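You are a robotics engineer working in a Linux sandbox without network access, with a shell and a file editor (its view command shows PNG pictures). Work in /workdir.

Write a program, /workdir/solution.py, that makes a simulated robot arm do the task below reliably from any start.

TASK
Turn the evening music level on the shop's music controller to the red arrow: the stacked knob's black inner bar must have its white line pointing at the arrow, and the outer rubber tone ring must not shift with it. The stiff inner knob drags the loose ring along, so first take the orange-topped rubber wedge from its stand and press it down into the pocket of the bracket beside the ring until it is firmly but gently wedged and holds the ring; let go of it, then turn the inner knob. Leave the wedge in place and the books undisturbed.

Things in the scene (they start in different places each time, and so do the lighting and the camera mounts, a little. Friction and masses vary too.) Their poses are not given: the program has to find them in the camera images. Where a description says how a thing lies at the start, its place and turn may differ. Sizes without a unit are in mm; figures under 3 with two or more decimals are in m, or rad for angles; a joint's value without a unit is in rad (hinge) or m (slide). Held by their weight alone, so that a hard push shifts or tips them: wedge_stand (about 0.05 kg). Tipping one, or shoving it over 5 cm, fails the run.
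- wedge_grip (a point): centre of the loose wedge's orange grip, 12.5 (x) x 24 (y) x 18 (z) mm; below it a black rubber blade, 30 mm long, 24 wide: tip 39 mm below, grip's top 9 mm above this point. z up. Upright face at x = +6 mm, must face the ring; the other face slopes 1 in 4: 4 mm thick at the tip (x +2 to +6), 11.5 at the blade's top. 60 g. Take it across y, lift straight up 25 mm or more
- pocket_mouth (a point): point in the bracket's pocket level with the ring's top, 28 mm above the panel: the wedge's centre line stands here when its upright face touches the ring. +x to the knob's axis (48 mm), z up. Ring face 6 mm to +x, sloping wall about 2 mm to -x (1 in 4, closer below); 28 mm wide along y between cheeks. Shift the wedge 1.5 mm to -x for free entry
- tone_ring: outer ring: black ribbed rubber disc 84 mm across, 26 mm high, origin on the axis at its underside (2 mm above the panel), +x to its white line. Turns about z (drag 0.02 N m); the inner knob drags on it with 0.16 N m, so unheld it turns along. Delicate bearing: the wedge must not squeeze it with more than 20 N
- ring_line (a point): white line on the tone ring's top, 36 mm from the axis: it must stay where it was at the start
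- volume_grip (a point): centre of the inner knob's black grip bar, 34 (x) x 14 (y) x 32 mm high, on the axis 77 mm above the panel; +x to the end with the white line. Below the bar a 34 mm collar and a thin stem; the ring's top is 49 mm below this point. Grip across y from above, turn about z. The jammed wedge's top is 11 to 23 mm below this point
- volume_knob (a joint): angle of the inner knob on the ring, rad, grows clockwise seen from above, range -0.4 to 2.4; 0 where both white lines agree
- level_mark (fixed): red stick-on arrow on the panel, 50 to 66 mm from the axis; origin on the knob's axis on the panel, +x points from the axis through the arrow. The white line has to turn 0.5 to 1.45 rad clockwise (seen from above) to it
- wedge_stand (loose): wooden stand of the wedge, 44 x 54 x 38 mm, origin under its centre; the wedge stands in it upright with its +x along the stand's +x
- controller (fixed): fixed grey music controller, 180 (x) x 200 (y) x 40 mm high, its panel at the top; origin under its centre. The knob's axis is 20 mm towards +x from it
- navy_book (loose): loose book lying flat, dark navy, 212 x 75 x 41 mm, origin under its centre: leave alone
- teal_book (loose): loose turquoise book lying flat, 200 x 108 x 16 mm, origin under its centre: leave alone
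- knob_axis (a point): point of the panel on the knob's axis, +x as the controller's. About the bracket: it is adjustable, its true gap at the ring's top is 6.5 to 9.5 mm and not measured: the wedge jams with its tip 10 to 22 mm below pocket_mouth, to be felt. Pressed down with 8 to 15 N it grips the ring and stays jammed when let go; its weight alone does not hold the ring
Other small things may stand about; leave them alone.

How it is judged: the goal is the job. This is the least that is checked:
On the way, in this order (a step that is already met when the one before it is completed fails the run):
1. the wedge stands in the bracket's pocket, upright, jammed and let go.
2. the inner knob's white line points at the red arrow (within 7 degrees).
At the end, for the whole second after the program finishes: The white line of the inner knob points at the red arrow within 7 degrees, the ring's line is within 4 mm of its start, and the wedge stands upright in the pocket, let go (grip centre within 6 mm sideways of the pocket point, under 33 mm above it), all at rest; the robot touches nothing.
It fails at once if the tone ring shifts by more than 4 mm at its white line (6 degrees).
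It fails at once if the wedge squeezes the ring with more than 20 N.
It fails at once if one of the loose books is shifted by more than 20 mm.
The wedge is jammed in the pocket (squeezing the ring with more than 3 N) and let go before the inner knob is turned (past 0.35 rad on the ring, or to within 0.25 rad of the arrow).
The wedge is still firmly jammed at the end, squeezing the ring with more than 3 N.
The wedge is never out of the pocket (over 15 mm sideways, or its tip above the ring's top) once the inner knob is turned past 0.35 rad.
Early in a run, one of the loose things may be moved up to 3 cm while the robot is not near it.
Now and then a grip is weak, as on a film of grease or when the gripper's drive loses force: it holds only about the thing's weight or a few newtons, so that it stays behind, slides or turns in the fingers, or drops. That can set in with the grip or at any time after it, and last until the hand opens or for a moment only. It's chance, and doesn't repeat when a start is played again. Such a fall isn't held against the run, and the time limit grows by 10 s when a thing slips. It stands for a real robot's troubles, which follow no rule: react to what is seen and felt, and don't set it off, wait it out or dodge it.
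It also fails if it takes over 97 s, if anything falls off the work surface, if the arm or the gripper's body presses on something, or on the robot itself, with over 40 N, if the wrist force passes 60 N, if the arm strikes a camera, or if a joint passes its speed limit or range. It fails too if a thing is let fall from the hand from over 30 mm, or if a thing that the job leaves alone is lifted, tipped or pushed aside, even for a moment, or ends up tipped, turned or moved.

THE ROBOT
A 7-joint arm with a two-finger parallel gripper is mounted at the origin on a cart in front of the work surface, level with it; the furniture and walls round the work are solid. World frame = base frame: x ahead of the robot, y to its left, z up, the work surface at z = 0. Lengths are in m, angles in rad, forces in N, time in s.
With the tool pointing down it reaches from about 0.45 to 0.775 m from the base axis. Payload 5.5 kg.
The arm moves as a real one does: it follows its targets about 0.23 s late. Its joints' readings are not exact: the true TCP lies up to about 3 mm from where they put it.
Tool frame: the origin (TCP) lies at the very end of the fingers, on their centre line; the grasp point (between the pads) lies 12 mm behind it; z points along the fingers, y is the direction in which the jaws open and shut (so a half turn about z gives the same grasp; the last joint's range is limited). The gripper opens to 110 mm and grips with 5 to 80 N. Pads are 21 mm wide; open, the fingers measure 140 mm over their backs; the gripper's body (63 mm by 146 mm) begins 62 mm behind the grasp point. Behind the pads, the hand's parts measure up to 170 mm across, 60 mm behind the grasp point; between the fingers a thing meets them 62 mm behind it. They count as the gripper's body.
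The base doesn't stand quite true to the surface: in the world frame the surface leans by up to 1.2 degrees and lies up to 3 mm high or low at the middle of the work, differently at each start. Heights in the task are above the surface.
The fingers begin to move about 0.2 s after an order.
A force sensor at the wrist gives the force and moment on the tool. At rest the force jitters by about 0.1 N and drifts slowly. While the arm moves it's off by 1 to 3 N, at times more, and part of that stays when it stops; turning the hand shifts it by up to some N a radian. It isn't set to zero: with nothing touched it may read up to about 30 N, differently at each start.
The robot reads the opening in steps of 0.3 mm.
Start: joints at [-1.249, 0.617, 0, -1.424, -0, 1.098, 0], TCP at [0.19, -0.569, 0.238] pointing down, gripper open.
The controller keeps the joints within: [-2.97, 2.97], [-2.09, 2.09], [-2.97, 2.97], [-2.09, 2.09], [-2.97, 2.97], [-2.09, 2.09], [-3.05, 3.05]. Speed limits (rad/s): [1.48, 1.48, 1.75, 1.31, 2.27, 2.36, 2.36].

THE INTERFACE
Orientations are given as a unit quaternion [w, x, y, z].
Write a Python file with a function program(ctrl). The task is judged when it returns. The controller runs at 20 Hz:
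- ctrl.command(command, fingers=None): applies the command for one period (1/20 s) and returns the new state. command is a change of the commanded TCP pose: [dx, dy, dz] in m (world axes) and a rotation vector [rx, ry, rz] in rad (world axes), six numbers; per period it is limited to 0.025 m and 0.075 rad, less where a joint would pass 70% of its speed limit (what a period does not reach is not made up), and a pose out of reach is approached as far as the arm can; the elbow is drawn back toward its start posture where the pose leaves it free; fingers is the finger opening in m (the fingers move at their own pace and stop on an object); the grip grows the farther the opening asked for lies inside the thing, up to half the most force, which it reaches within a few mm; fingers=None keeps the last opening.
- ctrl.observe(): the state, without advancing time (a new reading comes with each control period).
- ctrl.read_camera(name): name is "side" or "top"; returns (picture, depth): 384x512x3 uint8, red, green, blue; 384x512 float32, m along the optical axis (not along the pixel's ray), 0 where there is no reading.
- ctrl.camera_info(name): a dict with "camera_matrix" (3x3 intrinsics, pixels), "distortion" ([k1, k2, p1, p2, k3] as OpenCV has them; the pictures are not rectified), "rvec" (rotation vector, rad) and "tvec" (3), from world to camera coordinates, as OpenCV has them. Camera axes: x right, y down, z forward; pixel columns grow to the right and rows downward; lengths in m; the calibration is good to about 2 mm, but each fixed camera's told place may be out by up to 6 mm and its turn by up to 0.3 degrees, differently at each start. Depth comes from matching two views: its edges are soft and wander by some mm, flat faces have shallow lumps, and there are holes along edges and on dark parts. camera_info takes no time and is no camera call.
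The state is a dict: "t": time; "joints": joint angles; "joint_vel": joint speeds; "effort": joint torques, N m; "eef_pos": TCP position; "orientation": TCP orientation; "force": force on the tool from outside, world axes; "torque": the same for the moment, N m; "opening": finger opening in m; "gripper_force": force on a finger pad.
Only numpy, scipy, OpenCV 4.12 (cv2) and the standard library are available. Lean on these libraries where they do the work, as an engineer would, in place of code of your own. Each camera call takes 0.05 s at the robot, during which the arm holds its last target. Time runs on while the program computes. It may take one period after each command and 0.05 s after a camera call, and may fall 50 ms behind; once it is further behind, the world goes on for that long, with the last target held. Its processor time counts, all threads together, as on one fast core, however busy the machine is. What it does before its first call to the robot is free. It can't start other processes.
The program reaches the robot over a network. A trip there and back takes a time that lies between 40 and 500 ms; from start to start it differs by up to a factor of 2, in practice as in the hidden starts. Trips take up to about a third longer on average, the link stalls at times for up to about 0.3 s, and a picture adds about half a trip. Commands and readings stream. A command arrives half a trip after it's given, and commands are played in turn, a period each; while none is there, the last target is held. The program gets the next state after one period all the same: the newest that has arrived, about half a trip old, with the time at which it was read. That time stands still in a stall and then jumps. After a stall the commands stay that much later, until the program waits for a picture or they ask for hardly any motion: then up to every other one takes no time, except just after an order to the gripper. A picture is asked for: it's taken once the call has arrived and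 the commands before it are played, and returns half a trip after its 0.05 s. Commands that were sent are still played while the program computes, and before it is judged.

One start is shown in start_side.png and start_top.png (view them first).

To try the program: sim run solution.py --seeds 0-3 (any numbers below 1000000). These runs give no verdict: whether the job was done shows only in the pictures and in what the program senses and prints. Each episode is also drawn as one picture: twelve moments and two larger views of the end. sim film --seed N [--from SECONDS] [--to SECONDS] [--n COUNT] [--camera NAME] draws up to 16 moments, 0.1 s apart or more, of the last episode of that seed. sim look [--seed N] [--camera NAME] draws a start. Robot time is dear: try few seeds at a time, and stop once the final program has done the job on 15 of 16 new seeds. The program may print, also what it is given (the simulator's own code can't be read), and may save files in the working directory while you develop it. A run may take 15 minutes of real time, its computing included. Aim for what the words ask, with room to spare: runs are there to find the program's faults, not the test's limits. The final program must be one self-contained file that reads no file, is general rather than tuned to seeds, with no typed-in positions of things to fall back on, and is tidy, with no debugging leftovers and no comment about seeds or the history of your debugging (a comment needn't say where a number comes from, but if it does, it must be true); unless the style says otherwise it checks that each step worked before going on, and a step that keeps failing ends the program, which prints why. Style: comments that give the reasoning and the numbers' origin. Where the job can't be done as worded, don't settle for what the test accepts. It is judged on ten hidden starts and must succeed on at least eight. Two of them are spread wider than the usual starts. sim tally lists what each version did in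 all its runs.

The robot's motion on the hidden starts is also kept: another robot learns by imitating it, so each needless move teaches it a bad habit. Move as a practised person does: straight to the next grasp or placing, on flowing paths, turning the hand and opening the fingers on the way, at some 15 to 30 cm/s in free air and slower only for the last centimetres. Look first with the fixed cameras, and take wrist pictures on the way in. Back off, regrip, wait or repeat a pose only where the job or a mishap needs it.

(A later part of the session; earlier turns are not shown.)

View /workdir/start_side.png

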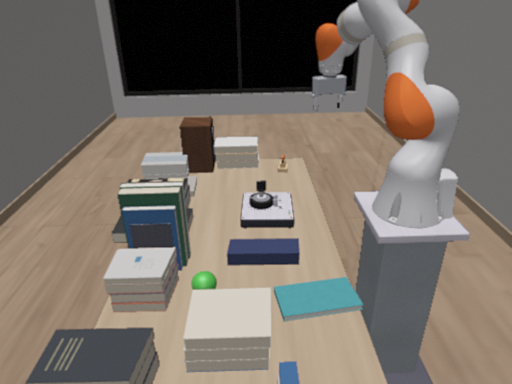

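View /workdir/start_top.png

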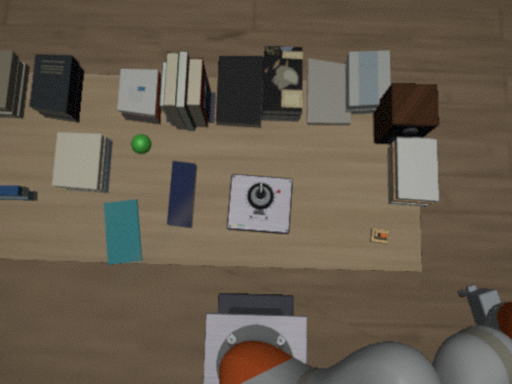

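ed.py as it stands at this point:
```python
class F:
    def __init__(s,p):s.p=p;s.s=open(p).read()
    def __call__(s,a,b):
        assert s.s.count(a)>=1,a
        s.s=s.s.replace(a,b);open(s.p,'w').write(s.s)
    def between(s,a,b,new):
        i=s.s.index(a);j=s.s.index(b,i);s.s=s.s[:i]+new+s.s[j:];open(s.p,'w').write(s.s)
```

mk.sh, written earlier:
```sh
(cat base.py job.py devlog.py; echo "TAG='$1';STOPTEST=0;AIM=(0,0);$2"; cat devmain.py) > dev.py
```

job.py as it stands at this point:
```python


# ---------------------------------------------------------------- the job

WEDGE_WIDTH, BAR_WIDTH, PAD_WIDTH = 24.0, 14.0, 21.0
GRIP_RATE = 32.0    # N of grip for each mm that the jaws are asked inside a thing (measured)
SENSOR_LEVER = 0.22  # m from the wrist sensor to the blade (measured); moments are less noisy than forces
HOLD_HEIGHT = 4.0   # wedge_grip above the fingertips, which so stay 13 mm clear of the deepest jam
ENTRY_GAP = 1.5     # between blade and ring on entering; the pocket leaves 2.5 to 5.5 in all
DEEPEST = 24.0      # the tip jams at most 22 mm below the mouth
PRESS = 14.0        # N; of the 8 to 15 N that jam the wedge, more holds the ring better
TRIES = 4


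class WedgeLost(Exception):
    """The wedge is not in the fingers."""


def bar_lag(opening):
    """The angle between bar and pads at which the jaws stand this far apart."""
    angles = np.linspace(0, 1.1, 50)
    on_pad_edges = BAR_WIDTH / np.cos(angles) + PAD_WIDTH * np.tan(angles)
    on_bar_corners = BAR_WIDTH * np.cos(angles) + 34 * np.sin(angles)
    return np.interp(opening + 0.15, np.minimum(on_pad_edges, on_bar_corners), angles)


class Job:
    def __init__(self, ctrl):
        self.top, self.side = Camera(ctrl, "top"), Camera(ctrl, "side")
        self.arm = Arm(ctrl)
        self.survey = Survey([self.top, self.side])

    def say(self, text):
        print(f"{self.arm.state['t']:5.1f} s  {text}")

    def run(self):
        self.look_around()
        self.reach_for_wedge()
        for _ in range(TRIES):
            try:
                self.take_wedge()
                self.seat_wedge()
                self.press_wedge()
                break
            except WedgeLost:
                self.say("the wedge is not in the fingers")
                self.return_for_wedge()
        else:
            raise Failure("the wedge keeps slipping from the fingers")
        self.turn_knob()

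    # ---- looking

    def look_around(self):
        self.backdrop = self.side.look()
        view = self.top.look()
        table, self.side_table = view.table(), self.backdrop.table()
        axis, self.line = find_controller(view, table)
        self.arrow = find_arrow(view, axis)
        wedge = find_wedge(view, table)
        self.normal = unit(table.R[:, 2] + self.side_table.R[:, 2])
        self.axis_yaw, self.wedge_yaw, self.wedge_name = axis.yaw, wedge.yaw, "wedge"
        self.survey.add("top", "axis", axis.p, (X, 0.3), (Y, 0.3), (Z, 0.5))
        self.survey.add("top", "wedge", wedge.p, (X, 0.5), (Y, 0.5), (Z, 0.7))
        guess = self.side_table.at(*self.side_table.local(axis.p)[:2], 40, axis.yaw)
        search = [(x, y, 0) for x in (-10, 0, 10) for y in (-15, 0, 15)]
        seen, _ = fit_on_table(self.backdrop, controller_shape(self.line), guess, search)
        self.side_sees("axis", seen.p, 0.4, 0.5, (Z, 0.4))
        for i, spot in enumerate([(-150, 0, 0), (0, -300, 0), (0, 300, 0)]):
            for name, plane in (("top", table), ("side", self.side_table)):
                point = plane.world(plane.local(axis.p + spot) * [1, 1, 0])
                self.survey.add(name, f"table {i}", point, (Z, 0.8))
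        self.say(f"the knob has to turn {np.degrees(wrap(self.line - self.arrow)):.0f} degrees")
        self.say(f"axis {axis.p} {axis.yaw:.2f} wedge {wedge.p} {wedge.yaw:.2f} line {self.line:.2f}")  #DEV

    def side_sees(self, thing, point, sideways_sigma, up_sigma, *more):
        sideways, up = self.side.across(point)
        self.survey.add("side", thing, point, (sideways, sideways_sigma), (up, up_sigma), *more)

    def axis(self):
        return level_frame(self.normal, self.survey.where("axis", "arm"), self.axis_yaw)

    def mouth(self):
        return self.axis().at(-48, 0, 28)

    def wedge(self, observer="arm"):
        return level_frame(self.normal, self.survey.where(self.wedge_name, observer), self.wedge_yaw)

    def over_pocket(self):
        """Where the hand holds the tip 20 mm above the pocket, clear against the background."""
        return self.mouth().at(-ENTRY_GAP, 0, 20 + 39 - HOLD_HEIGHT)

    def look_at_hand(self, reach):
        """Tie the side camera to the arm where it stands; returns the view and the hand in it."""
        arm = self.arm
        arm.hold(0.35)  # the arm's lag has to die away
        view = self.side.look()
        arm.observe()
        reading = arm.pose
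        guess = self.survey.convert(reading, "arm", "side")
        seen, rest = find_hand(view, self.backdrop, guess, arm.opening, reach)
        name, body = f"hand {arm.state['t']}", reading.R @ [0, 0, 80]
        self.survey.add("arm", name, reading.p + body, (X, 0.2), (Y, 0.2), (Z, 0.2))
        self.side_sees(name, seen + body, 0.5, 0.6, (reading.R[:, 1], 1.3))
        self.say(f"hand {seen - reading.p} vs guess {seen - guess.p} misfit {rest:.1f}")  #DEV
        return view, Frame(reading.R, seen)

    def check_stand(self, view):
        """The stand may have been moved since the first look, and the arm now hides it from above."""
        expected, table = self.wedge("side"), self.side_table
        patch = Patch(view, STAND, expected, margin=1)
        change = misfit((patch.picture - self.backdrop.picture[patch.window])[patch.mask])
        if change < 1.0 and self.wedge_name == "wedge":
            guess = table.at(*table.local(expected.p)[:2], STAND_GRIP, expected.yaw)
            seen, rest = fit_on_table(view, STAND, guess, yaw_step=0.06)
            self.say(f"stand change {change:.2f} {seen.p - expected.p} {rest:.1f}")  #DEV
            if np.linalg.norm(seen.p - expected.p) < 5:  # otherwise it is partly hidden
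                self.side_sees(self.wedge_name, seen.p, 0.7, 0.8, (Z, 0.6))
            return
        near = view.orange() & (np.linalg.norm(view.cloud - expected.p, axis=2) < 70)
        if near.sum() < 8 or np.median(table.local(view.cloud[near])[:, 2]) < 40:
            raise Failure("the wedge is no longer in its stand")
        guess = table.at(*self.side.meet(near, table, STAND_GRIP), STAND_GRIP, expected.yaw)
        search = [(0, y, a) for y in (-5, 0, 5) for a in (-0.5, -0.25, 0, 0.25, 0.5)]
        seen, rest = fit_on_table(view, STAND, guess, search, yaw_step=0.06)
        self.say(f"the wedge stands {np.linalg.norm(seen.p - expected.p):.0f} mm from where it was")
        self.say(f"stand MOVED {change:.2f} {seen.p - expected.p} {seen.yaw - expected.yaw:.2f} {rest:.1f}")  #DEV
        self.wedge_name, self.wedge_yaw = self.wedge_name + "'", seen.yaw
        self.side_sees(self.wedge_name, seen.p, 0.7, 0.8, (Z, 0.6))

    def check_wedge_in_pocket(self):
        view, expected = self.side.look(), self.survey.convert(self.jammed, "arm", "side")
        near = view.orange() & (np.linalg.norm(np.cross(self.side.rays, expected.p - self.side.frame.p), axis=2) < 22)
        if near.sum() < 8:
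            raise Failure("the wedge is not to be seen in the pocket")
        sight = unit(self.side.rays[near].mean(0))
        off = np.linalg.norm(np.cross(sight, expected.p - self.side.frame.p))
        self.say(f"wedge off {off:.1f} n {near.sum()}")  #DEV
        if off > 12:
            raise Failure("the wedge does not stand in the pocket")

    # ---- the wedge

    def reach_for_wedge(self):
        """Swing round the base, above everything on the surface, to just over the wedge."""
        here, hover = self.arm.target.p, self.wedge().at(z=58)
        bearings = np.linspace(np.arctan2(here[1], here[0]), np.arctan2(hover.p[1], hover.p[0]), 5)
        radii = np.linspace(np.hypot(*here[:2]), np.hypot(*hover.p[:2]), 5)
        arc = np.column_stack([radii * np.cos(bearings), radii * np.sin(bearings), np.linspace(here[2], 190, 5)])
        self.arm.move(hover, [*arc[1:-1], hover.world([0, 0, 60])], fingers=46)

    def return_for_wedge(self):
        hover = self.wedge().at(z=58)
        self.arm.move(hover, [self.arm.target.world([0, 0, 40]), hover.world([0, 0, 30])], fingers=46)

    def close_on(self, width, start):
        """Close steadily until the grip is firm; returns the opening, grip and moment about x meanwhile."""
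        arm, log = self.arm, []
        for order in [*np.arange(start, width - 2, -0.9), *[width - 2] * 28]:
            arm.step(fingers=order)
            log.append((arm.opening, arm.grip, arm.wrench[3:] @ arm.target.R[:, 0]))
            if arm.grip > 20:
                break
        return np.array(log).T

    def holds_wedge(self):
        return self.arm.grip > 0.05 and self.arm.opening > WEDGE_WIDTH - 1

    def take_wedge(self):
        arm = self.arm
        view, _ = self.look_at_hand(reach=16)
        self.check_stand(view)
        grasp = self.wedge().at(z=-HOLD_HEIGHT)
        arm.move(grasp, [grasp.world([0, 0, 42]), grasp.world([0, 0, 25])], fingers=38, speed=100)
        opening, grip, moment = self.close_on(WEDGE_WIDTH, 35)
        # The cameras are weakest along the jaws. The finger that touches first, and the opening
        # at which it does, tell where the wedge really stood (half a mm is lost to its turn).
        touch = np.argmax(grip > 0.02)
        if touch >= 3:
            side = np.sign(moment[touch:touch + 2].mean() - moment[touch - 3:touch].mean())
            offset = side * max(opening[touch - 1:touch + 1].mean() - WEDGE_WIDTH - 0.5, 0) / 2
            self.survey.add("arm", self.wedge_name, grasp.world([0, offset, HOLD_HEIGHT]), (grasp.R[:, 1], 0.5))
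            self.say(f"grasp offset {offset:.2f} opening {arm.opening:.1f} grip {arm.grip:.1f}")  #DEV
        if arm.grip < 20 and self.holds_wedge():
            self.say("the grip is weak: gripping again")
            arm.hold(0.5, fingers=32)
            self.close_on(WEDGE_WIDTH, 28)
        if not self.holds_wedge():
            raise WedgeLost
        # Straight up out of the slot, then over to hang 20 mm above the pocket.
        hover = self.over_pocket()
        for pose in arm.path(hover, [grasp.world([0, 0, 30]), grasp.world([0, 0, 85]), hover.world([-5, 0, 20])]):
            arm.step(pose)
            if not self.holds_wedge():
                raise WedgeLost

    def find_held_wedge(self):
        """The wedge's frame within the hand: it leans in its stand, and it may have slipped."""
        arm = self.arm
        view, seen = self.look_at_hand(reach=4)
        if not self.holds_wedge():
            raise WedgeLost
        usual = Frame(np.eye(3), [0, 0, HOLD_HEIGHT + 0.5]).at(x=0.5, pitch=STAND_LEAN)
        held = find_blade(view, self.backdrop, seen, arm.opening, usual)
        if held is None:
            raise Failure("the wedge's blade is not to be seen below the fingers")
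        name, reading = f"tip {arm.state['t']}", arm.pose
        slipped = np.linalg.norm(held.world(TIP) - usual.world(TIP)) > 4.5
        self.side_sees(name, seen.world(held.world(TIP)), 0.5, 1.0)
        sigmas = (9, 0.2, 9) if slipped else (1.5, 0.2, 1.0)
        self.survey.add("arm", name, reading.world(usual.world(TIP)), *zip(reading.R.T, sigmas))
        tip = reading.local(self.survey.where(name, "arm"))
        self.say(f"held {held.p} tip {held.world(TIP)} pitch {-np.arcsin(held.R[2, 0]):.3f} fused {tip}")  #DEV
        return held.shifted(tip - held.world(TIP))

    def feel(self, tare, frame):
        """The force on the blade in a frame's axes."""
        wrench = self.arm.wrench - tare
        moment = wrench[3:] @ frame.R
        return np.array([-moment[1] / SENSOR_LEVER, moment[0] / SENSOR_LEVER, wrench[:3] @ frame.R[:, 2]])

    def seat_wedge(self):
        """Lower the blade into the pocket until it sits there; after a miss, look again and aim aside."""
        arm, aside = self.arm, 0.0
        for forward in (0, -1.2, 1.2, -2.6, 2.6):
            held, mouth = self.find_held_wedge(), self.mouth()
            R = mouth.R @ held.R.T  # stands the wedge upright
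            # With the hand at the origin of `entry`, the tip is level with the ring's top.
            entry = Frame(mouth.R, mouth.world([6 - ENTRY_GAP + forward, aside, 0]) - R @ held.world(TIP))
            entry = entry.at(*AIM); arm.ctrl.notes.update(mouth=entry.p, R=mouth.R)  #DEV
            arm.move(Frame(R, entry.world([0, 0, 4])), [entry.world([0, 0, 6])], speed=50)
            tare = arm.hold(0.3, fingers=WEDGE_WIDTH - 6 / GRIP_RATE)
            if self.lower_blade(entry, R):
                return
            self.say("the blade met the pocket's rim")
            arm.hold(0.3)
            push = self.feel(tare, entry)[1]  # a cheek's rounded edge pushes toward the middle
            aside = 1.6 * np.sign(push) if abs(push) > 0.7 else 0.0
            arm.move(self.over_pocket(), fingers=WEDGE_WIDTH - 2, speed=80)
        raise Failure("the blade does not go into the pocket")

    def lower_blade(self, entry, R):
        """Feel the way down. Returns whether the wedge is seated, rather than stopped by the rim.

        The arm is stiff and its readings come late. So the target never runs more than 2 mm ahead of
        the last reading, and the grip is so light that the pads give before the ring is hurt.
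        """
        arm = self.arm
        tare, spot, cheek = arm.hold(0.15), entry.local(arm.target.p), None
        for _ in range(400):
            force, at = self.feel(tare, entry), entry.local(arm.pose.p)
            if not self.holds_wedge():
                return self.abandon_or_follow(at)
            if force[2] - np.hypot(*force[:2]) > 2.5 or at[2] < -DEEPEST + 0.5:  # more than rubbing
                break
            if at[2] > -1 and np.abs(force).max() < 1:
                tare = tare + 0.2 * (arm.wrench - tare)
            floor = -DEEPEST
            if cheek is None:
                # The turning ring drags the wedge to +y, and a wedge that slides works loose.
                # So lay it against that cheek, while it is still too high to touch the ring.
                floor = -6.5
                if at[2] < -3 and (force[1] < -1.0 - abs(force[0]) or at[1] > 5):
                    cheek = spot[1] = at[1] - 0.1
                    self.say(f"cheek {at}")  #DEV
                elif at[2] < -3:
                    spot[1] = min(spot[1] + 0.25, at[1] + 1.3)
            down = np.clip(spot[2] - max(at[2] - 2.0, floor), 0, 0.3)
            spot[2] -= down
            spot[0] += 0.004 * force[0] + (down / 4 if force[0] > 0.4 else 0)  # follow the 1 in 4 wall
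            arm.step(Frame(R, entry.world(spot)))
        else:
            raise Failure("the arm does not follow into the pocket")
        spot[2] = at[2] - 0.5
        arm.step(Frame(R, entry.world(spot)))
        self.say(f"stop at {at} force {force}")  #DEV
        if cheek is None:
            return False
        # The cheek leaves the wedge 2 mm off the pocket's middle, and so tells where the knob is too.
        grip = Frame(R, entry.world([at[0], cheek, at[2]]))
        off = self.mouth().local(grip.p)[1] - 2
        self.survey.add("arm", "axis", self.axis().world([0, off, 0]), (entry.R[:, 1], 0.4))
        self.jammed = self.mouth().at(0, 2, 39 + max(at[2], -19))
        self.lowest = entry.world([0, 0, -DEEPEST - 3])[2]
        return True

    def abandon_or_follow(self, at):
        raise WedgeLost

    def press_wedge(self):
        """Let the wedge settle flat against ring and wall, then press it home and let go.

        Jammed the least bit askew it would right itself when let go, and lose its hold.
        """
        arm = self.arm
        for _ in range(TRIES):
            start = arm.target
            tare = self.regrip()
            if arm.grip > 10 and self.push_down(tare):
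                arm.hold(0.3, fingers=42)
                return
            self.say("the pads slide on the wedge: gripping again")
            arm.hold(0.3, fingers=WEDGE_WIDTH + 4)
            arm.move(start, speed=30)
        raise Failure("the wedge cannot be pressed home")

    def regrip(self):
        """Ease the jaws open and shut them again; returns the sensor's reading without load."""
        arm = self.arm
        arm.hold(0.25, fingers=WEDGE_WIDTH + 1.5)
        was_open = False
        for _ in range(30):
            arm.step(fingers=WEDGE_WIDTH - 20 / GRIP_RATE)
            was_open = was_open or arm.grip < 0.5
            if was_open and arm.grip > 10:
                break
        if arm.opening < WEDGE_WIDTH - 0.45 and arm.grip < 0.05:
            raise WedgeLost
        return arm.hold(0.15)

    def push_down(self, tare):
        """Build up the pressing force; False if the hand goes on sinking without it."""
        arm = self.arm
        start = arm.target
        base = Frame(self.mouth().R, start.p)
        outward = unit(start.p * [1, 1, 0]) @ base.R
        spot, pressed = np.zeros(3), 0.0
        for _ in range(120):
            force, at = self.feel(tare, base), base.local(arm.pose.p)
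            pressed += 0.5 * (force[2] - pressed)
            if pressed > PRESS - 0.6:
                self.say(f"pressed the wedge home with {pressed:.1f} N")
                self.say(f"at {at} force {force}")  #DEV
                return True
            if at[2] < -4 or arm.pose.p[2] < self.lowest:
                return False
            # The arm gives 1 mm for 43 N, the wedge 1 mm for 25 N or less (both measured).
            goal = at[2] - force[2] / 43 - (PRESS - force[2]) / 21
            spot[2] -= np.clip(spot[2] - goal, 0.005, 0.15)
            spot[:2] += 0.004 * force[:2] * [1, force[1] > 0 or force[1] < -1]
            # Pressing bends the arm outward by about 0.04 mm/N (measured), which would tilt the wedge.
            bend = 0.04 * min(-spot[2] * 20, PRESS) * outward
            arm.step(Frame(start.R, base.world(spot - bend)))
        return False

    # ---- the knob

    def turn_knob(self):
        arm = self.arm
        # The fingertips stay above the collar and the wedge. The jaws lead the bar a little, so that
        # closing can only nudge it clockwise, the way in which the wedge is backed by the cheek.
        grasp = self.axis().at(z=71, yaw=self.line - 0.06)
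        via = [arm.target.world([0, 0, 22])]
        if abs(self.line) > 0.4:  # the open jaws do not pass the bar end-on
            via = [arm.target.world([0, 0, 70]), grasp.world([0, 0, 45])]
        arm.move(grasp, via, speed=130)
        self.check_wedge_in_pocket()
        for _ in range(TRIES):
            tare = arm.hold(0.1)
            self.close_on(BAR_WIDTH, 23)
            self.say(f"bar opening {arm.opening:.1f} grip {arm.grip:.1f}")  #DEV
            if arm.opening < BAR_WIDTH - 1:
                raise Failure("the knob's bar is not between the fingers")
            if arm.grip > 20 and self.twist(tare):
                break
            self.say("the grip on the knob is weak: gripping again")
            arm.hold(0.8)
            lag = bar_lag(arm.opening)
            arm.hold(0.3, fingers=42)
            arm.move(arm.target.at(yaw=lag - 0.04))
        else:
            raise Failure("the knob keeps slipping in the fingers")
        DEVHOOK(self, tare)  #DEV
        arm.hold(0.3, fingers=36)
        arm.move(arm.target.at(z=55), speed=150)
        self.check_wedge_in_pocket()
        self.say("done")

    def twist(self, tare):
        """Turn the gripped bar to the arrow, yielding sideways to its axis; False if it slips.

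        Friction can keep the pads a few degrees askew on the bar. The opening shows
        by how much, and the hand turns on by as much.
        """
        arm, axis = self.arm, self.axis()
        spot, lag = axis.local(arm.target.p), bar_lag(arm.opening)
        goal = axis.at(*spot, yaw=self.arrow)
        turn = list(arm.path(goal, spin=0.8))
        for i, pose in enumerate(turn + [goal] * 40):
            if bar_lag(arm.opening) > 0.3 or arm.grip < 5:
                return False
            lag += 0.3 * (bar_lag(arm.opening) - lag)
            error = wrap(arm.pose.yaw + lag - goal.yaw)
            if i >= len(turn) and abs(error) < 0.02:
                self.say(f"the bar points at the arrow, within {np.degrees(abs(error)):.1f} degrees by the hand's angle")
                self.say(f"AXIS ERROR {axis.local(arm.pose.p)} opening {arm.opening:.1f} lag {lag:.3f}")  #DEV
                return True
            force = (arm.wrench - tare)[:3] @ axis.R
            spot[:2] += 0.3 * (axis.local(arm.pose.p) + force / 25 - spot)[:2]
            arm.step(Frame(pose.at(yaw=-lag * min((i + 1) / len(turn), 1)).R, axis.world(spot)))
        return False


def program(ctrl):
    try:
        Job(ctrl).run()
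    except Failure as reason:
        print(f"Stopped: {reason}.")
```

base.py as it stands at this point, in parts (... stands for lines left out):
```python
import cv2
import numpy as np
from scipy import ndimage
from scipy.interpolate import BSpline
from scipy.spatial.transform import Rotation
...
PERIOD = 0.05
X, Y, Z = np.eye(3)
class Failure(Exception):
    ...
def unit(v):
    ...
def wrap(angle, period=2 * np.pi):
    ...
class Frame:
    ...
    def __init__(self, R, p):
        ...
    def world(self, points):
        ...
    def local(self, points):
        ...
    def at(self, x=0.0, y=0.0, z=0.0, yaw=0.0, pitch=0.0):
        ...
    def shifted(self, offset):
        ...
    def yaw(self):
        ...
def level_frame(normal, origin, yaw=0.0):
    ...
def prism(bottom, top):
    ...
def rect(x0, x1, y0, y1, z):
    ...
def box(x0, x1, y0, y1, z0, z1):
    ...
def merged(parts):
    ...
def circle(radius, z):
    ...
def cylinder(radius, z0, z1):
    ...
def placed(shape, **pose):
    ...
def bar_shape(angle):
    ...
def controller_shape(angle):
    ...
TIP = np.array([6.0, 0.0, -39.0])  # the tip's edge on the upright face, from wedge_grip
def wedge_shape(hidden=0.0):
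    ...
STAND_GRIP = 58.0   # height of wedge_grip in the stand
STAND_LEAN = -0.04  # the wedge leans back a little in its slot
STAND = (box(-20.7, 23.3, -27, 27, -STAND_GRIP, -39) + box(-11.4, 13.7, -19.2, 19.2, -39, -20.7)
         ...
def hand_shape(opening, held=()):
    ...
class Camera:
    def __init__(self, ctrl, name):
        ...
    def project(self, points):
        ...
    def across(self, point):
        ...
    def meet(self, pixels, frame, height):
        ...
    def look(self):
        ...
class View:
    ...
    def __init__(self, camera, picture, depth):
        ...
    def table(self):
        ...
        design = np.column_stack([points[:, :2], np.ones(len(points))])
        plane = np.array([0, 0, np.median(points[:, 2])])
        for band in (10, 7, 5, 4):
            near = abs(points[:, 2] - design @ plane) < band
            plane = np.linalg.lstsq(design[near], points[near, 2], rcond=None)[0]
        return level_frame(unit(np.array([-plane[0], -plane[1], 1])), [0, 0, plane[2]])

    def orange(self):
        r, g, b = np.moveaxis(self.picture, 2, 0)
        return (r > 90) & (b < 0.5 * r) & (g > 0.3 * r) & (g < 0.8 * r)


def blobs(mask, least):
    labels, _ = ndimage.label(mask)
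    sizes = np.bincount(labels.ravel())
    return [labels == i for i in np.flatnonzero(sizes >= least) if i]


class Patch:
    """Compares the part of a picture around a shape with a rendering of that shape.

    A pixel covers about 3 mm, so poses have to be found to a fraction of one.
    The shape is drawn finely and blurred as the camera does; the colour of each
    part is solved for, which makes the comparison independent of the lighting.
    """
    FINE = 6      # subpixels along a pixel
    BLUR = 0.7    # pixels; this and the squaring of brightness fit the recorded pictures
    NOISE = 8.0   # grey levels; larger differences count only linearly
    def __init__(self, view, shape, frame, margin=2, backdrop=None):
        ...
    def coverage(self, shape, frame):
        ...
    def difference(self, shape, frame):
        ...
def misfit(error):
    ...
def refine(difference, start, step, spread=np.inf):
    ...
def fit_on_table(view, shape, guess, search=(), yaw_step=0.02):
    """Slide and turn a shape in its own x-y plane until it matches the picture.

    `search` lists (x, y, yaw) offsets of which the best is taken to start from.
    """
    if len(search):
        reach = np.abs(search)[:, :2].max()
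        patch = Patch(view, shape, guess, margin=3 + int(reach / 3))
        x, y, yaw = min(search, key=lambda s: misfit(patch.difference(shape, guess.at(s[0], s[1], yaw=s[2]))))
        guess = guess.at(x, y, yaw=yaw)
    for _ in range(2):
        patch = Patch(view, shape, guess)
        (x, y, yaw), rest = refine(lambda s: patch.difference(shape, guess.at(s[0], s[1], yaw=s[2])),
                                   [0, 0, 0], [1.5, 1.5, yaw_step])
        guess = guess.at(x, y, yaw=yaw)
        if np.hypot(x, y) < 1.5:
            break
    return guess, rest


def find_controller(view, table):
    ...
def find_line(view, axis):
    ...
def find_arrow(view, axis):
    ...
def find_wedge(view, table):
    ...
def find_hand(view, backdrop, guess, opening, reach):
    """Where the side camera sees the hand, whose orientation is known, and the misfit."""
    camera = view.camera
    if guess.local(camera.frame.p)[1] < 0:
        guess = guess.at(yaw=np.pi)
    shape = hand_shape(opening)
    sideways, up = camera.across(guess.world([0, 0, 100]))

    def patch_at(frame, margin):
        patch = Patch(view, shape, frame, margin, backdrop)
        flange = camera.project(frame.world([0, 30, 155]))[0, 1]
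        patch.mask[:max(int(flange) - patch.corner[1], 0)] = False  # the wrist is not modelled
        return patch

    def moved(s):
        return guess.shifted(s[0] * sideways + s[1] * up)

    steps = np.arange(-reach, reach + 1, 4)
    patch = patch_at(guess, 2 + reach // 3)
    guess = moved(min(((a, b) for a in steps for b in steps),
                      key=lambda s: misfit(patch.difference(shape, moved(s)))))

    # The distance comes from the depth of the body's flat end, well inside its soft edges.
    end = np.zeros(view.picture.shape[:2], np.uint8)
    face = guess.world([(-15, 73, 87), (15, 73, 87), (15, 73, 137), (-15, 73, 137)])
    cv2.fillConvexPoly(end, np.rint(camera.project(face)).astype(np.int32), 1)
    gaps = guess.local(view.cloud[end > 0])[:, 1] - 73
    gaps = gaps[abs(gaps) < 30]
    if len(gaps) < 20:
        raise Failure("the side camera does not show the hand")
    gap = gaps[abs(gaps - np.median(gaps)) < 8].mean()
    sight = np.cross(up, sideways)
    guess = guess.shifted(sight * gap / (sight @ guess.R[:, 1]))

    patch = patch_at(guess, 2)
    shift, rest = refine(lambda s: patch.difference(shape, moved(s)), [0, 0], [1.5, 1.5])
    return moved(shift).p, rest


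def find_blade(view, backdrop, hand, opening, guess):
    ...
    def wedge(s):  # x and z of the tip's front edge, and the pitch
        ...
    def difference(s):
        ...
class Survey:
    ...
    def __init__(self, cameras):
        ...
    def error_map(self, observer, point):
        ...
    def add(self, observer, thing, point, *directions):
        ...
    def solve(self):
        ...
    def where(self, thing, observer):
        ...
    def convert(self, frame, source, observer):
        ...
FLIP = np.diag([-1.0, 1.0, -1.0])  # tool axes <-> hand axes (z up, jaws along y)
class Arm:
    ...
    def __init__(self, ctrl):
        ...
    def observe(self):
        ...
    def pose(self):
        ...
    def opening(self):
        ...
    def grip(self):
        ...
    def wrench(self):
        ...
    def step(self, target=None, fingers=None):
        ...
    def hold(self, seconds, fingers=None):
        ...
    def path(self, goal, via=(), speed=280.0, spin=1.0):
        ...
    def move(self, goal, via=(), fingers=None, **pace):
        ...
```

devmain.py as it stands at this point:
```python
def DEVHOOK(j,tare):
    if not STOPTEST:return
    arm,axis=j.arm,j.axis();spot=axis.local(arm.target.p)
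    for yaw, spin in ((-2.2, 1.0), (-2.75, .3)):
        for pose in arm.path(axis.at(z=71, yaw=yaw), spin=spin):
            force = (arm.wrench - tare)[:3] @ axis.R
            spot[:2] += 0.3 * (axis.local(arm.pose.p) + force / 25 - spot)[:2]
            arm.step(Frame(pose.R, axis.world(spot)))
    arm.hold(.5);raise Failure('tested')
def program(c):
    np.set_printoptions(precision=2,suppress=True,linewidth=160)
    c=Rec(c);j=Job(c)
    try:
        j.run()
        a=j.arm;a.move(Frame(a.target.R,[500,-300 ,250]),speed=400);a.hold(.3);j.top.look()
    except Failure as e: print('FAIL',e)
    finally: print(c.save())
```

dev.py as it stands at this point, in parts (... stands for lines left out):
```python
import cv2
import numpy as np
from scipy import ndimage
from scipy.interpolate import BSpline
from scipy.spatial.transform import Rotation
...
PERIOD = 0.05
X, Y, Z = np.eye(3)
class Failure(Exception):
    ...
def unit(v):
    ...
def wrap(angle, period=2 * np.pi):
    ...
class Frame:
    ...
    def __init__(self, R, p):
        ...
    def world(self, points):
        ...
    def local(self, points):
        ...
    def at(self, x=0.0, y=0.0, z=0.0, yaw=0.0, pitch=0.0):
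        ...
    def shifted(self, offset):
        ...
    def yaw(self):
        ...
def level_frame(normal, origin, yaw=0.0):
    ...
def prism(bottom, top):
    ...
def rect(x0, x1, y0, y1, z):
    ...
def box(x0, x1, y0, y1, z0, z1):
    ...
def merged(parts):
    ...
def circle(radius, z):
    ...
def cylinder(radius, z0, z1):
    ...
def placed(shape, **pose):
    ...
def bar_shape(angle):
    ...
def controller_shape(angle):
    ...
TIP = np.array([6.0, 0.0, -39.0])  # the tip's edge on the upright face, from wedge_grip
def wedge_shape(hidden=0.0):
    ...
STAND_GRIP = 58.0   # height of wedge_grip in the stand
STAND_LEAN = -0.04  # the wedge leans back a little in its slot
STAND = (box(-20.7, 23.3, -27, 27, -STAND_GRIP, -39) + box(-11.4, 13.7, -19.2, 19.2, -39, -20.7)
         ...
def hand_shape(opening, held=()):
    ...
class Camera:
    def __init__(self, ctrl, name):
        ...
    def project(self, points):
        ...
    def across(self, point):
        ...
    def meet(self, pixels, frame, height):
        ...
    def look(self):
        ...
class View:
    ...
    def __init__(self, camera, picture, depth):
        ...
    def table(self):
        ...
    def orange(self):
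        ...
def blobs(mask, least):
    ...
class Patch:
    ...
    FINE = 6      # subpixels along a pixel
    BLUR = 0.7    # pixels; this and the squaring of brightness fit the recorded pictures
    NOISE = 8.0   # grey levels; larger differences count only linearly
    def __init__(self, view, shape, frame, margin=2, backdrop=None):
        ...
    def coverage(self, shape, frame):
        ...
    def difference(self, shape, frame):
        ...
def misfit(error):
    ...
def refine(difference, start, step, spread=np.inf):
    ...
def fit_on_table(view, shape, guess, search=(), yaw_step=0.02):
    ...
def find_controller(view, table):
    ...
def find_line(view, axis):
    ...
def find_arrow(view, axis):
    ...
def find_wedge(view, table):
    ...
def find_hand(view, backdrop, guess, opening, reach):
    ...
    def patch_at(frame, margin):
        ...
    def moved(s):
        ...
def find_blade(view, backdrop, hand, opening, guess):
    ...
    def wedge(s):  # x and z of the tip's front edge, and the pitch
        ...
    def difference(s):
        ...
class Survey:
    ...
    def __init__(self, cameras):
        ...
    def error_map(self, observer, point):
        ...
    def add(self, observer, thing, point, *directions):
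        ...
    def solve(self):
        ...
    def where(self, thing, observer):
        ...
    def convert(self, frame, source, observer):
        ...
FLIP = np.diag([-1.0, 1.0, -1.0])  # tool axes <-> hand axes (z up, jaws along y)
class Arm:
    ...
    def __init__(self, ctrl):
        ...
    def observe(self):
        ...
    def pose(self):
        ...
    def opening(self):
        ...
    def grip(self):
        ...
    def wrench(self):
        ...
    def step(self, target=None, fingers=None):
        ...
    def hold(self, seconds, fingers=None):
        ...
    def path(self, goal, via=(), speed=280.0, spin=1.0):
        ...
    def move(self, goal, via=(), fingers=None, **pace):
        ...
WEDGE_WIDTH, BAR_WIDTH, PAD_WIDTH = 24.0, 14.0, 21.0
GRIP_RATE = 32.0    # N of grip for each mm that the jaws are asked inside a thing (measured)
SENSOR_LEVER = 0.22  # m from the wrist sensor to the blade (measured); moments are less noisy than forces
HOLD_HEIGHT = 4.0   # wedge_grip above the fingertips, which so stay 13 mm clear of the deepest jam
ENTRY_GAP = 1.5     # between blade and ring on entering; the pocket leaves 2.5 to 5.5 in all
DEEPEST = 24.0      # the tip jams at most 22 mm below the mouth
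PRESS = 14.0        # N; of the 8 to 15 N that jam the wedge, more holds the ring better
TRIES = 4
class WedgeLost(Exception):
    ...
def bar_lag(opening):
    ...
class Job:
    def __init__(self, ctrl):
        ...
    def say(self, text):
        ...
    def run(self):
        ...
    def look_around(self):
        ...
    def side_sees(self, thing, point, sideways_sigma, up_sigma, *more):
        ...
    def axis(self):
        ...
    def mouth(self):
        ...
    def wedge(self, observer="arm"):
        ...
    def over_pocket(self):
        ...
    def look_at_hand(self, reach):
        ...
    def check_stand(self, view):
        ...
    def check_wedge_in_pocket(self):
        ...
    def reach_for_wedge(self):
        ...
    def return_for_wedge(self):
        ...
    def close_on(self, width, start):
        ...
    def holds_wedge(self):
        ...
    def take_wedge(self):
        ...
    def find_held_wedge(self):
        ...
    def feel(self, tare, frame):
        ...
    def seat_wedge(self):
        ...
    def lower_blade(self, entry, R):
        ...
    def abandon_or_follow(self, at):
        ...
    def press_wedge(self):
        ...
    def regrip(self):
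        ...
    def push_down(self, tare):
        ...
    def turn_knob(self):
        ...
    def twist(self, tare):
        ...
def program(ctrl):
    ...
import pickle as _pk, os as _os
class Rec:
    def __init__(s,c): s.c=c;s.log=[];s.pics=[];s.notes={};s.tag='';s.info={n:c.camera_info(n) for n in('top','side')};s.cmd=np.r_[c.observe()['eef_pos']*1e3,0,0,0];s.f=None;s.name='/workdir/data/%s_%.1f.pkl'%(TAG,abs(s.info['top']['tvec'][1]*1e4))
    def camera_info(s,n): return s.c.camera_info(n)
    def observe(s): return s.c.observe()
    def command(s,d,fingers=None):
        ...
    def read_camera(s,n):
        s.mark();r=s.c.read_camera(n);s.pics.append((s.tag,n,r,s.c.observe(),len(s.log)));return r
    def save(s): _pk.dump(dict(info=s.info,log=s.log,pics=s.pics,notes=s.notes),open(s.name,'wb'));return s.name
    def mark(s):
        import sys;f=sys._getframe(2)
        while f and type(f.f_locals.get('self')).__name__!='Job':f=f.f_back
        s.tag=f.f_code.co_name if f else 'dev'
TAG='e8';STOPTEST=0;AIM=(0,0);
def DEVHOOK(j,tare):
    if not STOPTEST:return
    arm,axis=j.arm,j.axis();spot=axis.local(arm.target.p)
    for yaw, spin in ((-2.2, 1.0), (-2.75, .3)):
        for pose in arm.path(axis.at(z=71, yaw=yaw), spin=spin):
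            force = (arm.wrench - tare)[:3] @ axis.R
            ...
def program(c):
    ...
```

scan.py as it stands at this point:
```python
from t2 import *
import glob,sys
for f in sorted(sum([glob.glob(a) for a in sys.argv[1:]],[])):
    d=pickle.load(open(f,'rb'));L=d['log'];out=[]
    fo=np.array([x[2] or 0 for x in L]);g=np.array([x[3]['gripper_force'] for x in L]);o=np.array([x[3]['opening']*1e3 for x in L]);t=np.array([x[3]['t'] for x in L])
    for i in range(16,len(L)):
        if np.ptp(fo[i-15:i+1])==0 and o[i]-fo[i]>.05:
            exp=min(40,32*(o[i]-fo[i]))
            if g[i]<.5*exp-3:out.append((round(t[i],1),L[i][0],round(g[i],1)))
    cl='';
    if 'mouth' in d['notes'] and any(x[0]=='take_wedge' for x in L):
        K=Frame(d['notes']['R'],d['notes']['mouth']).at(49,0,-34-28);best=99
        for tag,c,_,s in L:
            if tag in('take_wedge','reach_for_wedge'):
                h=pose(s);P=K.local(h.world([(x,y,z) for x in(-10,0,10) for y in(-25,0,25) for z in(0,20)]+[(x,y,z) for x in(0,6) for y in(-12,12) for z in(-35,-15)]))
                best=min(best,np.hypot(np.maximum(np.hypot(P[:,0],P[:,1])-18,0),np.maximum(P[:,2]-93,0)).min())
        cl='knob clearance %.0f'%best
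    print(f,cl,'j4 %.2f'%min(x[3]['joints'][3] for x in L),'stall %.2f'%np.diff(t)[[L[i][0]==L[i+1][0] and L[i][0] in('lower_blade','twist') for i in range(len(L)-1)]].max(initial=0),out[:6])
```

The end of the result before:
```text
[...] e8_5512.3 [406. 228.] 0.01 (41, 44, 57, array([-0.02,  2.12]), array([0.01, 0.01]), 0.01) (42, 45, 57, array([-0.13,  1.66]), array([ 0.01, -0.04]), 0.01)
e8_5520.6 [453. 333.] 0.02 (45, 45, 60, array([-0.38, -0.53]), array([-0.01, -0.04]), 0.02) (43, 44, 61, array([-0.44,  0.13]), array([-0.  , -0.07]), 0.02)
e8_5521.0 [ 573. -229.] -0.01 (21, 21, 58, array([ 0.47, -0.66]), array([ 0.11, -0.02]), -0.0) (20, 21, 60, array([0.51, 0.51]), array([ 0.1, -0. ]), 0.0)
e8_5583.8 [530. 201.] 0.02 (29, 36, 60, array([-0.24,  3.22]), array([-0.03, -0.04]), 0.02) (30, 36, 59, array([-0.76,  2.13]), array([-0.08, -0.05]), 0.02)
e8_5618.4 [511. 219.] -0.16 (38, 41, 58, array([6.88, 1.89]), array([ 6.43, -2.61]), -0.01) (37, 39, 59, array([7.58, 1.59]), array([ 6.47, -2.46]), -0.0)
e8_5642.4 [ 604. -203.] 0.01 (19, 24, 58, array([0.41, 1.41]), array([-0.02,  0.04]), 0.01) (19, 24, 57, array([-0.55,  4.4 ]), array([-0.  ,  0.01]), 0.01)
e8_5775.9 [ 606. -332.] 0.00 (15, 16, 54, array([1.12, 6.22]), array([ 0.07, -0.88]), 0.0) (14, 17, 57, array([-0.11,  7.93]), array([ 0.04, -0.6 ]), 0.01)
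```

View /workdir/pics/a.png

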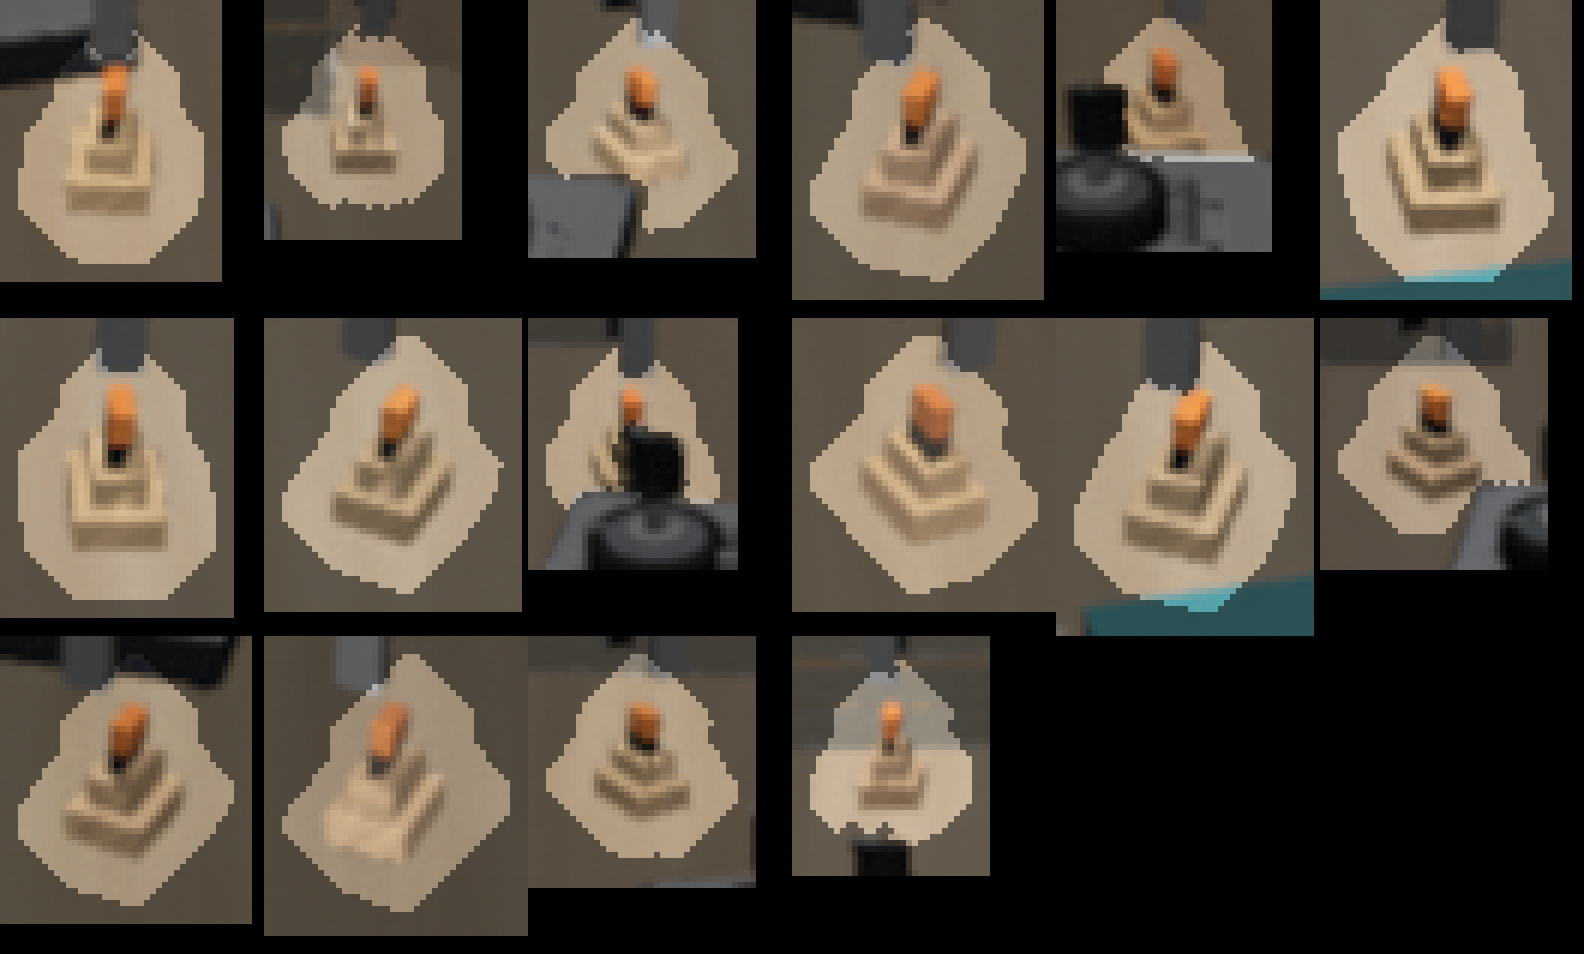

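```bash
cd /workdir && export OMP_NUM_THREADS=1; python3 - <<'E'
import pickle,glob,numpy as np
for f in sorted(glob.glob('data/e8*')):
    d=pickle.load(open(f,'rb'))
    print([round(float(np.linalg.norm(d['log'][i-1][1][:3]-s['eef_pos']*1e3)),2) for t,n,r,s,i in d['pics'] if t=='look_at_hand'],end=' ')
E
cat > ed2.py <<'E'
from ed import F
b=F('base.py')
b("""    def orange(self):
        r, g, b = np.moveaxis(self.picture, 2, 0)
        return (r > 90) & (b < 0.5 * r) & (g > 0.3 * r) & (g < 0.8 * r)
""","""    def orange(self):
        \"\"\"The pixels of the wedge grip's colour; the wood around it has far more blue.\"\"\"
        r, g, b = np.moveaxis(self.picture, 2, 0)
        return (r > 90) & (b < 0.5 * r) & (g > 0.3 * r) & (g < 0.8 * r)

    def orange_near(self, point, radius):
        \"\"\"The orange pixels whose rays pass within a radius of a point.\"\"\"
        mask = self.orange()
        rays = self.camera.rays[mask]
        miss = np.linalg.norm(np.cross(rays, point - self.camera.frame.p), axis=1) / np.linalg.norm(rays, axis=1)
        mask[mask] = miss < radius
        return mask
""")
b("""        (x, y, yaw), rest = refine(lambda s: patch.difference(shape, guess.at(s[0], s[1], yaw=s[2])),
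                                   [0, 0, 0], [1.5, 1.5, yaw_step])""","""        (x, y, yaw), rest = refine(lambda s: patch.difference(shape, guess.at(s[0], s[1], yaw=s[2])),
                                   [0, 0, 0], [1.5, 1.5, yaw_step])""")
b("""    shift, rest = refine(lambda s: patch.difference(shape, moved(s)), [0, 0], [1.5, 1.5])
    return moved(shift).p, rest""","""    shift, _ = refine(lambda s: patch.difference(shape, moved(s)), [0, 0], [1.5, 1.5])
    return moved(shift).p""")
b("whose orientation is known, and the misfit.","whose orientation is known, within `reach` of a guess.")
j=F('job.py')
j("seen, rest = find_hand(","seen = find_hand(")
j(" misfit {rest:.1f}\")  #DEV","\")  #DEV")
j.between("    def run(self):","    # ---- looking","""    def run(self):
        self.look_around()
        self.reach_for_wedge()
        take = self.take_from_stand
        for _ in range(TRIES):
            try:
                take()
                self.seat_wedge()
                self.press_wedge()
                break
            except WedgeLost:
                self.say("the wedge has slipped from the fingers")
                take = self.take_from_pocket if self.is_over_pocket() else self.return_to_stand
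        else:
            raise Failure("the wedge keeps slipping from the fingers")
        self.turn_knob()

""")
j("""    def look_at_hand(self, reach):""","""    def is_over_pocket(self):
        return np.hypot(*self.mouth().local(self.arm.pose.p)[:2]) < 12

    def look_at_hand(self, reach):""")
j("""        reading = arm.pose
        guess =""","""        reading = arm.pose
        if np.linalg.norm(reading.p - arm.target.p) > 2:  # what a limit cuts off a move is not made up
            arm.target = reading
        guess =""")
j.between("    def check_stand(self, view):","    # ---- the wedge","""    def check_stand(self, view):
        \"\"\"The stand may have been moved since the first look, and the arm now hides it from above.\"\"\"
        expected, table = self.wedge("side"), self.side_table
        patch = Patch(view, STAND, expected, margin=1)
        change = misfit((patch.picture - self.backdrop.picture[patch.window])[patch.mask])
        changed = change > 1.0 or self.wedge_name != "wedge"  # noise and shadows give up to 0.8
        if changed:
            grip = view.orange_near(expected.p, 50)
            heights = table.local(view.cloud[grip])[:, 2]
            if grip.sum() < 6 or (heights < STAND_GRIP - 12).sum() > (heights > STAND_GRIP - 12).sum():
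                raise Failure("the wedge does not stand in its stand; it cannot be picked up lying")
            spot = self.side.meet(grip, table, STAND_GRIP)
            search = [(0, y, a) for y in (-6, 0, 6) for a in (-0.5, -0.25, 0, 0.25, 0.5)]
        else:
            spot, search = table.local(expected.p)[:2], ()
        seen, _ = fit_on_table(view, STAND, table.at(*spot, STAND_GRIP, expected.yaw), search, yaw_step=0.06)
        self.say(f"stand change {change:.2f} {seen.p - expected.p} {seen.yaw - expected.yaw:.2f}")  #DEV
        off = np.linalg.norm(seen.p - expected.p)
        if changed and (off > 3 or abs(wrap(seen.yaw - expected.yaw)) > 0.15):
            self.say(f"the wedge stands {off:.0f} mm from where it was")
            self.wedge_name, self.wedge_yaw = self.wedge_name + "'", seen.yaw  # the old sightings are void
        elif off > 5:  # nothing has moved, so this fit has gone astray
            return
        self.side_sees(self.wedge_name, seen.p, 0.7, 0.8, (Z, 0.6))

    def find_wedge_in_pocket(self, view):
        \"\"\"The height of wedge_grip above the mouth: where its ray passes the pocket's middle.\"\"\"
        mouth = self.survey.convert(self.mouth(), "arm", "side")
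        grip = view.orange_near(mouth.world([0, 0, 23]), 25)
        if grip.sum() >= 6:
            x, height = self.side.meet(grip, Frame(mouth.R[:, [0, 2, 1]], mouth.p), 0)
            self.say(f"wedge in pocket at {x:.1f} {height:.1f} n {grip.sum()}")  #DEV
            if abs(x) < 8 and 11 < height < 36:  # jammed, it is 17 to 29 mm up
                return height
        raise Failure("the wedge does not stand in the pocket")

""")
j.between("    def return_for_wedge(self):","    def close_on(","")
j.between("    def take_wedge(self):","    def find_held_wedge(","""    def grip_wedge(self):
        \"\"\"Shut the jaws on the wedge; returns how far it stood along them from their middle, if felt.\"\"\"
        arm, offset = self.arm, None
        opening, grip, moment = self.close_on(WEDGE_WIDTH, 35)
        # The moment shows which finger touches first, and the opening then shows how far
        # off the wedge is (half a mm is lost to its turn), unless readings were skipped.
        touch = np.argmax(grip > 0.02)
        if touch >= 3 and opening[touch - 1] - opening[touch] < 1.6:
            side = np.sign(moment[touch:touch + 2].mean() - moment[touch - 3:touch].mean())
            offset = side * max(opening[touch - 1:touch + 1].mean() - WEDGE_WIDTH - 0.5, 0) / 2
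        self.say(f"grasp offset {offset} opening {arm.opening:.1f} grip {arm.grip:.1f}")  #DEV
        if arm.grip < 20 and self.holds_wedge():
            self.say("the grip is weak: gripping again")
            arm.hold(0.5, fingers=32)
            self.close_on(WEDGE_WIDTH, 28)
        if not self.holds_wedge():
            raise WedgeLost
        return offset

    def carry_to_pocket(self, via=(), **pace):
        for pose in self.arm.path(self.over_pocket(), via, **pace):
            self.arm.step(pose)
            DROPHOOK(self)  #DEV
            if not self.holds_wedge():
                raise WedgeLost

    def take_from_stand(self):
        view, _ = self.look_at_hand(reach=16)
        self.check_stand(view)
        grasp = self.wedge().at(z=-HOLD_HEIGHT)
        self.arm.move(grasp, [grasp.world([0, 0, 50]), grasp.world([0, 0, 28])], fingers=38, speed=110)
        offset = self.grip_wedge()
        if offset is not None:  # the cameras are weakest along the jaws, so this helps at the pocket
            self.survey.add("arm", self.wedge_name, grasp.world([0, offset, HOLD_HEIGHT]), (grasp.R[:, 1], 0.5))
        # Straight up out of the slot, then in from beside the pocket, on the side away from the knob.
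        mouth = self.mouth()
        x, y = mouth.local(grasp.p)[:2]
        share = 70 / max(abs(y), 140)
        beside = mouth.world([min(share * x, -15), share * y, 75])
        self.carry_to_pocket([grasp.world([0, 0, 30]), grasp.world([0, 0, 85]), beside, mouth.world([-6, 0, 70])])

    def return_to_stand(self):
        \"\"\"The wedge may have stayed behind in its stand.\"\"\"
        hover = self.wedge().at(z=HOVER)
        self.arm.move(hover, [self.arm.target.world([0, 0, 40]), hover.world([0, 0, 30])], fingers=46)
        self.take_from_stand()

    def take_from_pocket(self):
        \"\"\"The wedge may have dropped into the pocket. It has to come up again to be laid to the cheek.\"\"\"
        arm = self.arm
        arm.move(self.mouth().at(z=23 + HOVER), fingers=38, speed=150)
        arm.hold(0.2)
        height = self.find_wedge_in_pocket(self.side.look())
        arm.move(self.mouth().at(z=height - HOLD_HEIGHT), speed=110)
        self.grip_wedge()
        self.carry_to_pocket(speed=60)

""")
j("self.wedge().at(z=58)","self.wedge().at(z=HOVER)")
j("ENTRY_GAP = 1.5 ","HOVER = 58.0        # fingertips above wedge_grip, from where they do not hide it from the side camera\nENTRY_GAP = 1.5 ")
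j("""                return self.abandon_or_follow(at)
""","""                raise WedgeLost
""")
j("""    def abandon_or_follow(self, at):
        raise WedgeLost

""","")
j("""            down = np.clip(spot[2] - max(at[2] - 2.0, floor), 0, 0.3)
""","""            elif force[1] < -0.8:  # touch the cheek, but do not lean on it
                spot[1] += 0.003 * force[1]
            lead = 2.0 if arm.grip < 10 else 1.3  # a wedge askew in the jaws is gripped harder
            down = np.clip(spot[2] - max(at[2] - lead, floor), 0, 0.3)
""")
j("""        self.jammed = self.mouth().at(0, 2, 39 + max(at[2], -19))
""","")
j("self.check_wedge_in_pocket()","self.find_wedge_in_pocket(self.side.look())")
j.between("        was_open = False","    def push_down(","""        unloaded = []
        for _ in range(30):
            arm.step(fingers=WEDGE_WIDTH - 20 / GRIP_RATE)
            if arm.grip < 0.05:
                unloaded.append(arm.wrench)
            elif unloaded and arm.grip > 10:
                break
        if arm.grip < 0.05:
            raise WedgeLost
        gripped = arm.hold(0.1)
        return np.mean(unloaded[-4:], 0) if unloaded else gripped

""")
j.between("            # The arm gives 1 mm for 43 N","            spot[:2] += 0.004","""            # The arm gives 1 mm for 43 N, the wedge 1 mm for 25 N or less (both measured). That takes
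            # the force to 10 N at once; the rest comes slowly enough for the late readings.
            goal = at[2] - force[2] / 43 - (10 - force[2]) / 22
            creep = max(0.0025 * (PRESS - pressed), 0.007) if pressed > 5 else 0.003
            spot[2] -= np.clip(spot[2] - goal, creep, 0.15)
""")
j("""    return np.interp(opening + 0.15, np.minimum(on_pad_edges, on_bar_corners), angles)""",
"""    lag = np.interp(opening + 0.15, np.minimum(on_pad_edges, on_bar_corners), angles)
    return lag + 0.025  # the pads give, which hides some of the angle (seen from above after turning)""")
j("""            spot[2] -= down
""","""            spot[2] -= down
            DROPHOOK(self)  #DEV
""")
m=F('devmain.py')
m("def program(c):","""DROPPED=[]
def DROPHOOK(j):
    if DROP and not DROPPED and DROP(j):
        DROPPED.append(1);j.arm.hold(.3,fingers=27);j.arm.hold(.4,fingers=23.8);print('dev drop')
def program(c):
    DROPPED.clear()""")
m("j.run()","PRE(j);j.run()")
F('mk.sh')("AIM=(0,0);","AIM=(0,0);DROP=None;PRE=lambda j:0;")
s=F('scan.py');s("'take_wedge'for","'carry_to_pocket'for") if 0 else None
s("x[0]=='take_wedge'","x[0]=='carry_to_pocket'");s("('take_wedge','reach_for_wedge')","('carry_to_pocket','reach_for_wedge')")
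E
python3 ed2.py && sh mk.sh f1 "" && sim run dev.py --seeds 12-13
```

```text
[0.16, 0.14] [0.18, 0.19] [0.15, 0.15] [0.18, 0.17] [0.14, 0.11] [0.15, 0.15] [0.15, 0.15] [0.17, 0.14] [0.22, 0.21] [0.2, 0.19] [0.2, 0.18] [0.22, 0.2] seed 12: ran (28.1 s, 0.51 s of it while the program computed)
  peaks (forces smoothed over 0.04 s; joint_speed as a share of its limit): {'wrist_N': 13.82, 'joint_speed': 0.59}
  printed:
      0.0 s  the knob has to turn 64 degrees
      0.0 s  axis [492.43 -41.59  39.21] -0.16 wedge [ 572.74 -229.55   59.63] 0.64 line 0.04
      4.2 s  hand [4.72 3.   2.77] vs guess [2.71 3.94 0.1 ]
      4.2 s  stand change 0.18 [ 1.13 -0.75  0.06] -0.02
      6.4 s  grasp offset 1.8584999999999994 opening 23.6 grip 40.0
      9.0 s  hand [ 4.23 -0.81  1.24] vs guess [-0.15 -1.45 -0.57]
      9.0 s  held [1.81 0.   7.06] tip [ 10.72   0.   -31.38] pitch -0.075 fused [ 10.2   -0.02 -33.14]
     12.8 s  cheek [-0.02  1.4  -6.34]
     15.5 s  stop at [  1.45   1.24 -16.77] force [ 0.38 -0.01  4.02]
     18.5 s  pressed the wedge home with 13.5 N
     18.5 s  at [-0.07 -0.01 -0.53] force [ 0.07 -0.52 13.71]
     19.7 s  wedge in pocket at 0.6 22.2 n 16
     21.1 s  bar opening 14.5 grip 35.5
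     23.1 s  the bar points at the arrow, within 0.8 degrees by the hand's angle
     23.1 s  AXIS ERROR [ 0.09  0.71 70.99] opening 14.2 lag 0.041
     24.2 s  wedge in pocket at 0.6 22.2 n 16
     24.2 s  done
    /workdir/data/f1_5521.0.pkl
seed 13: ran (32.89 s, 0.5 s of it while the program computed)
  peaks (forces smoothed over 0.04 s; joint_speed as a share of its limit): {'wrist_N': 14.01, 'joint_speed': 0.41}
  printed:
      0.0 s  the knob has to turn 54 degrees
      0.0 s  axis [623.36  47.63  45.26] -0.12 wedge [470.41 284.91  65.93] -0.01 line -0.02
      6.1 s  hand [-0.15 -2.53  2.36] vs guess [ 4.63 -1.36  3.43]
      6.1 s  stand change 0.10 [ 0.16 -0.28  0.76] 0.02
      8.3 s  grasp offset -0.05149999999999899 opening 23.6 grip 40.0
     10.9 s  hand [-1.15 -2.74  1.77] vs guess [-0.53  0.01 -0.1 ]
     10.9 s  held [-0.1   0.    7.21] tip [  6.86   0.   -31.63] pitch -0.025 fused [  7.15  -0.02 -33.3 ]
     15.6 s  cheek [-0.03  2.76 -6.52]
     19.2 s  stop at [  1.34   2.51 -19.06] force [ 1.62 -0.58  4.63]
     22.8 s  pressed the wedge home with 13.5 N
     22.8 s  at [-0.03  0.   -0.47] force [-0.25  0.12 13.62]
     24.0 s  wedge in pocket at 1.1 15.0 n 23
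     25.6 s  bar opening 14.5 grip 38.0
     27.5 s  the bar points at the arrow, within 0.9 degrees by the hand's angle
     27.5 s  AXIS ERROR [ 0.2   0.5  70.98] opening 14.5 lag 0.054
     28.6 s  wedge in pocket at 1.2 15.4 n 24
     28.6 s  done
    /workdir/data/f1_5456.3.pkl
seed 12 drawn, picture: /workdir/pics/film_39_12.png
seed 13 drawn, picture: /workdir/pics/film_39_13.png
2 run
```

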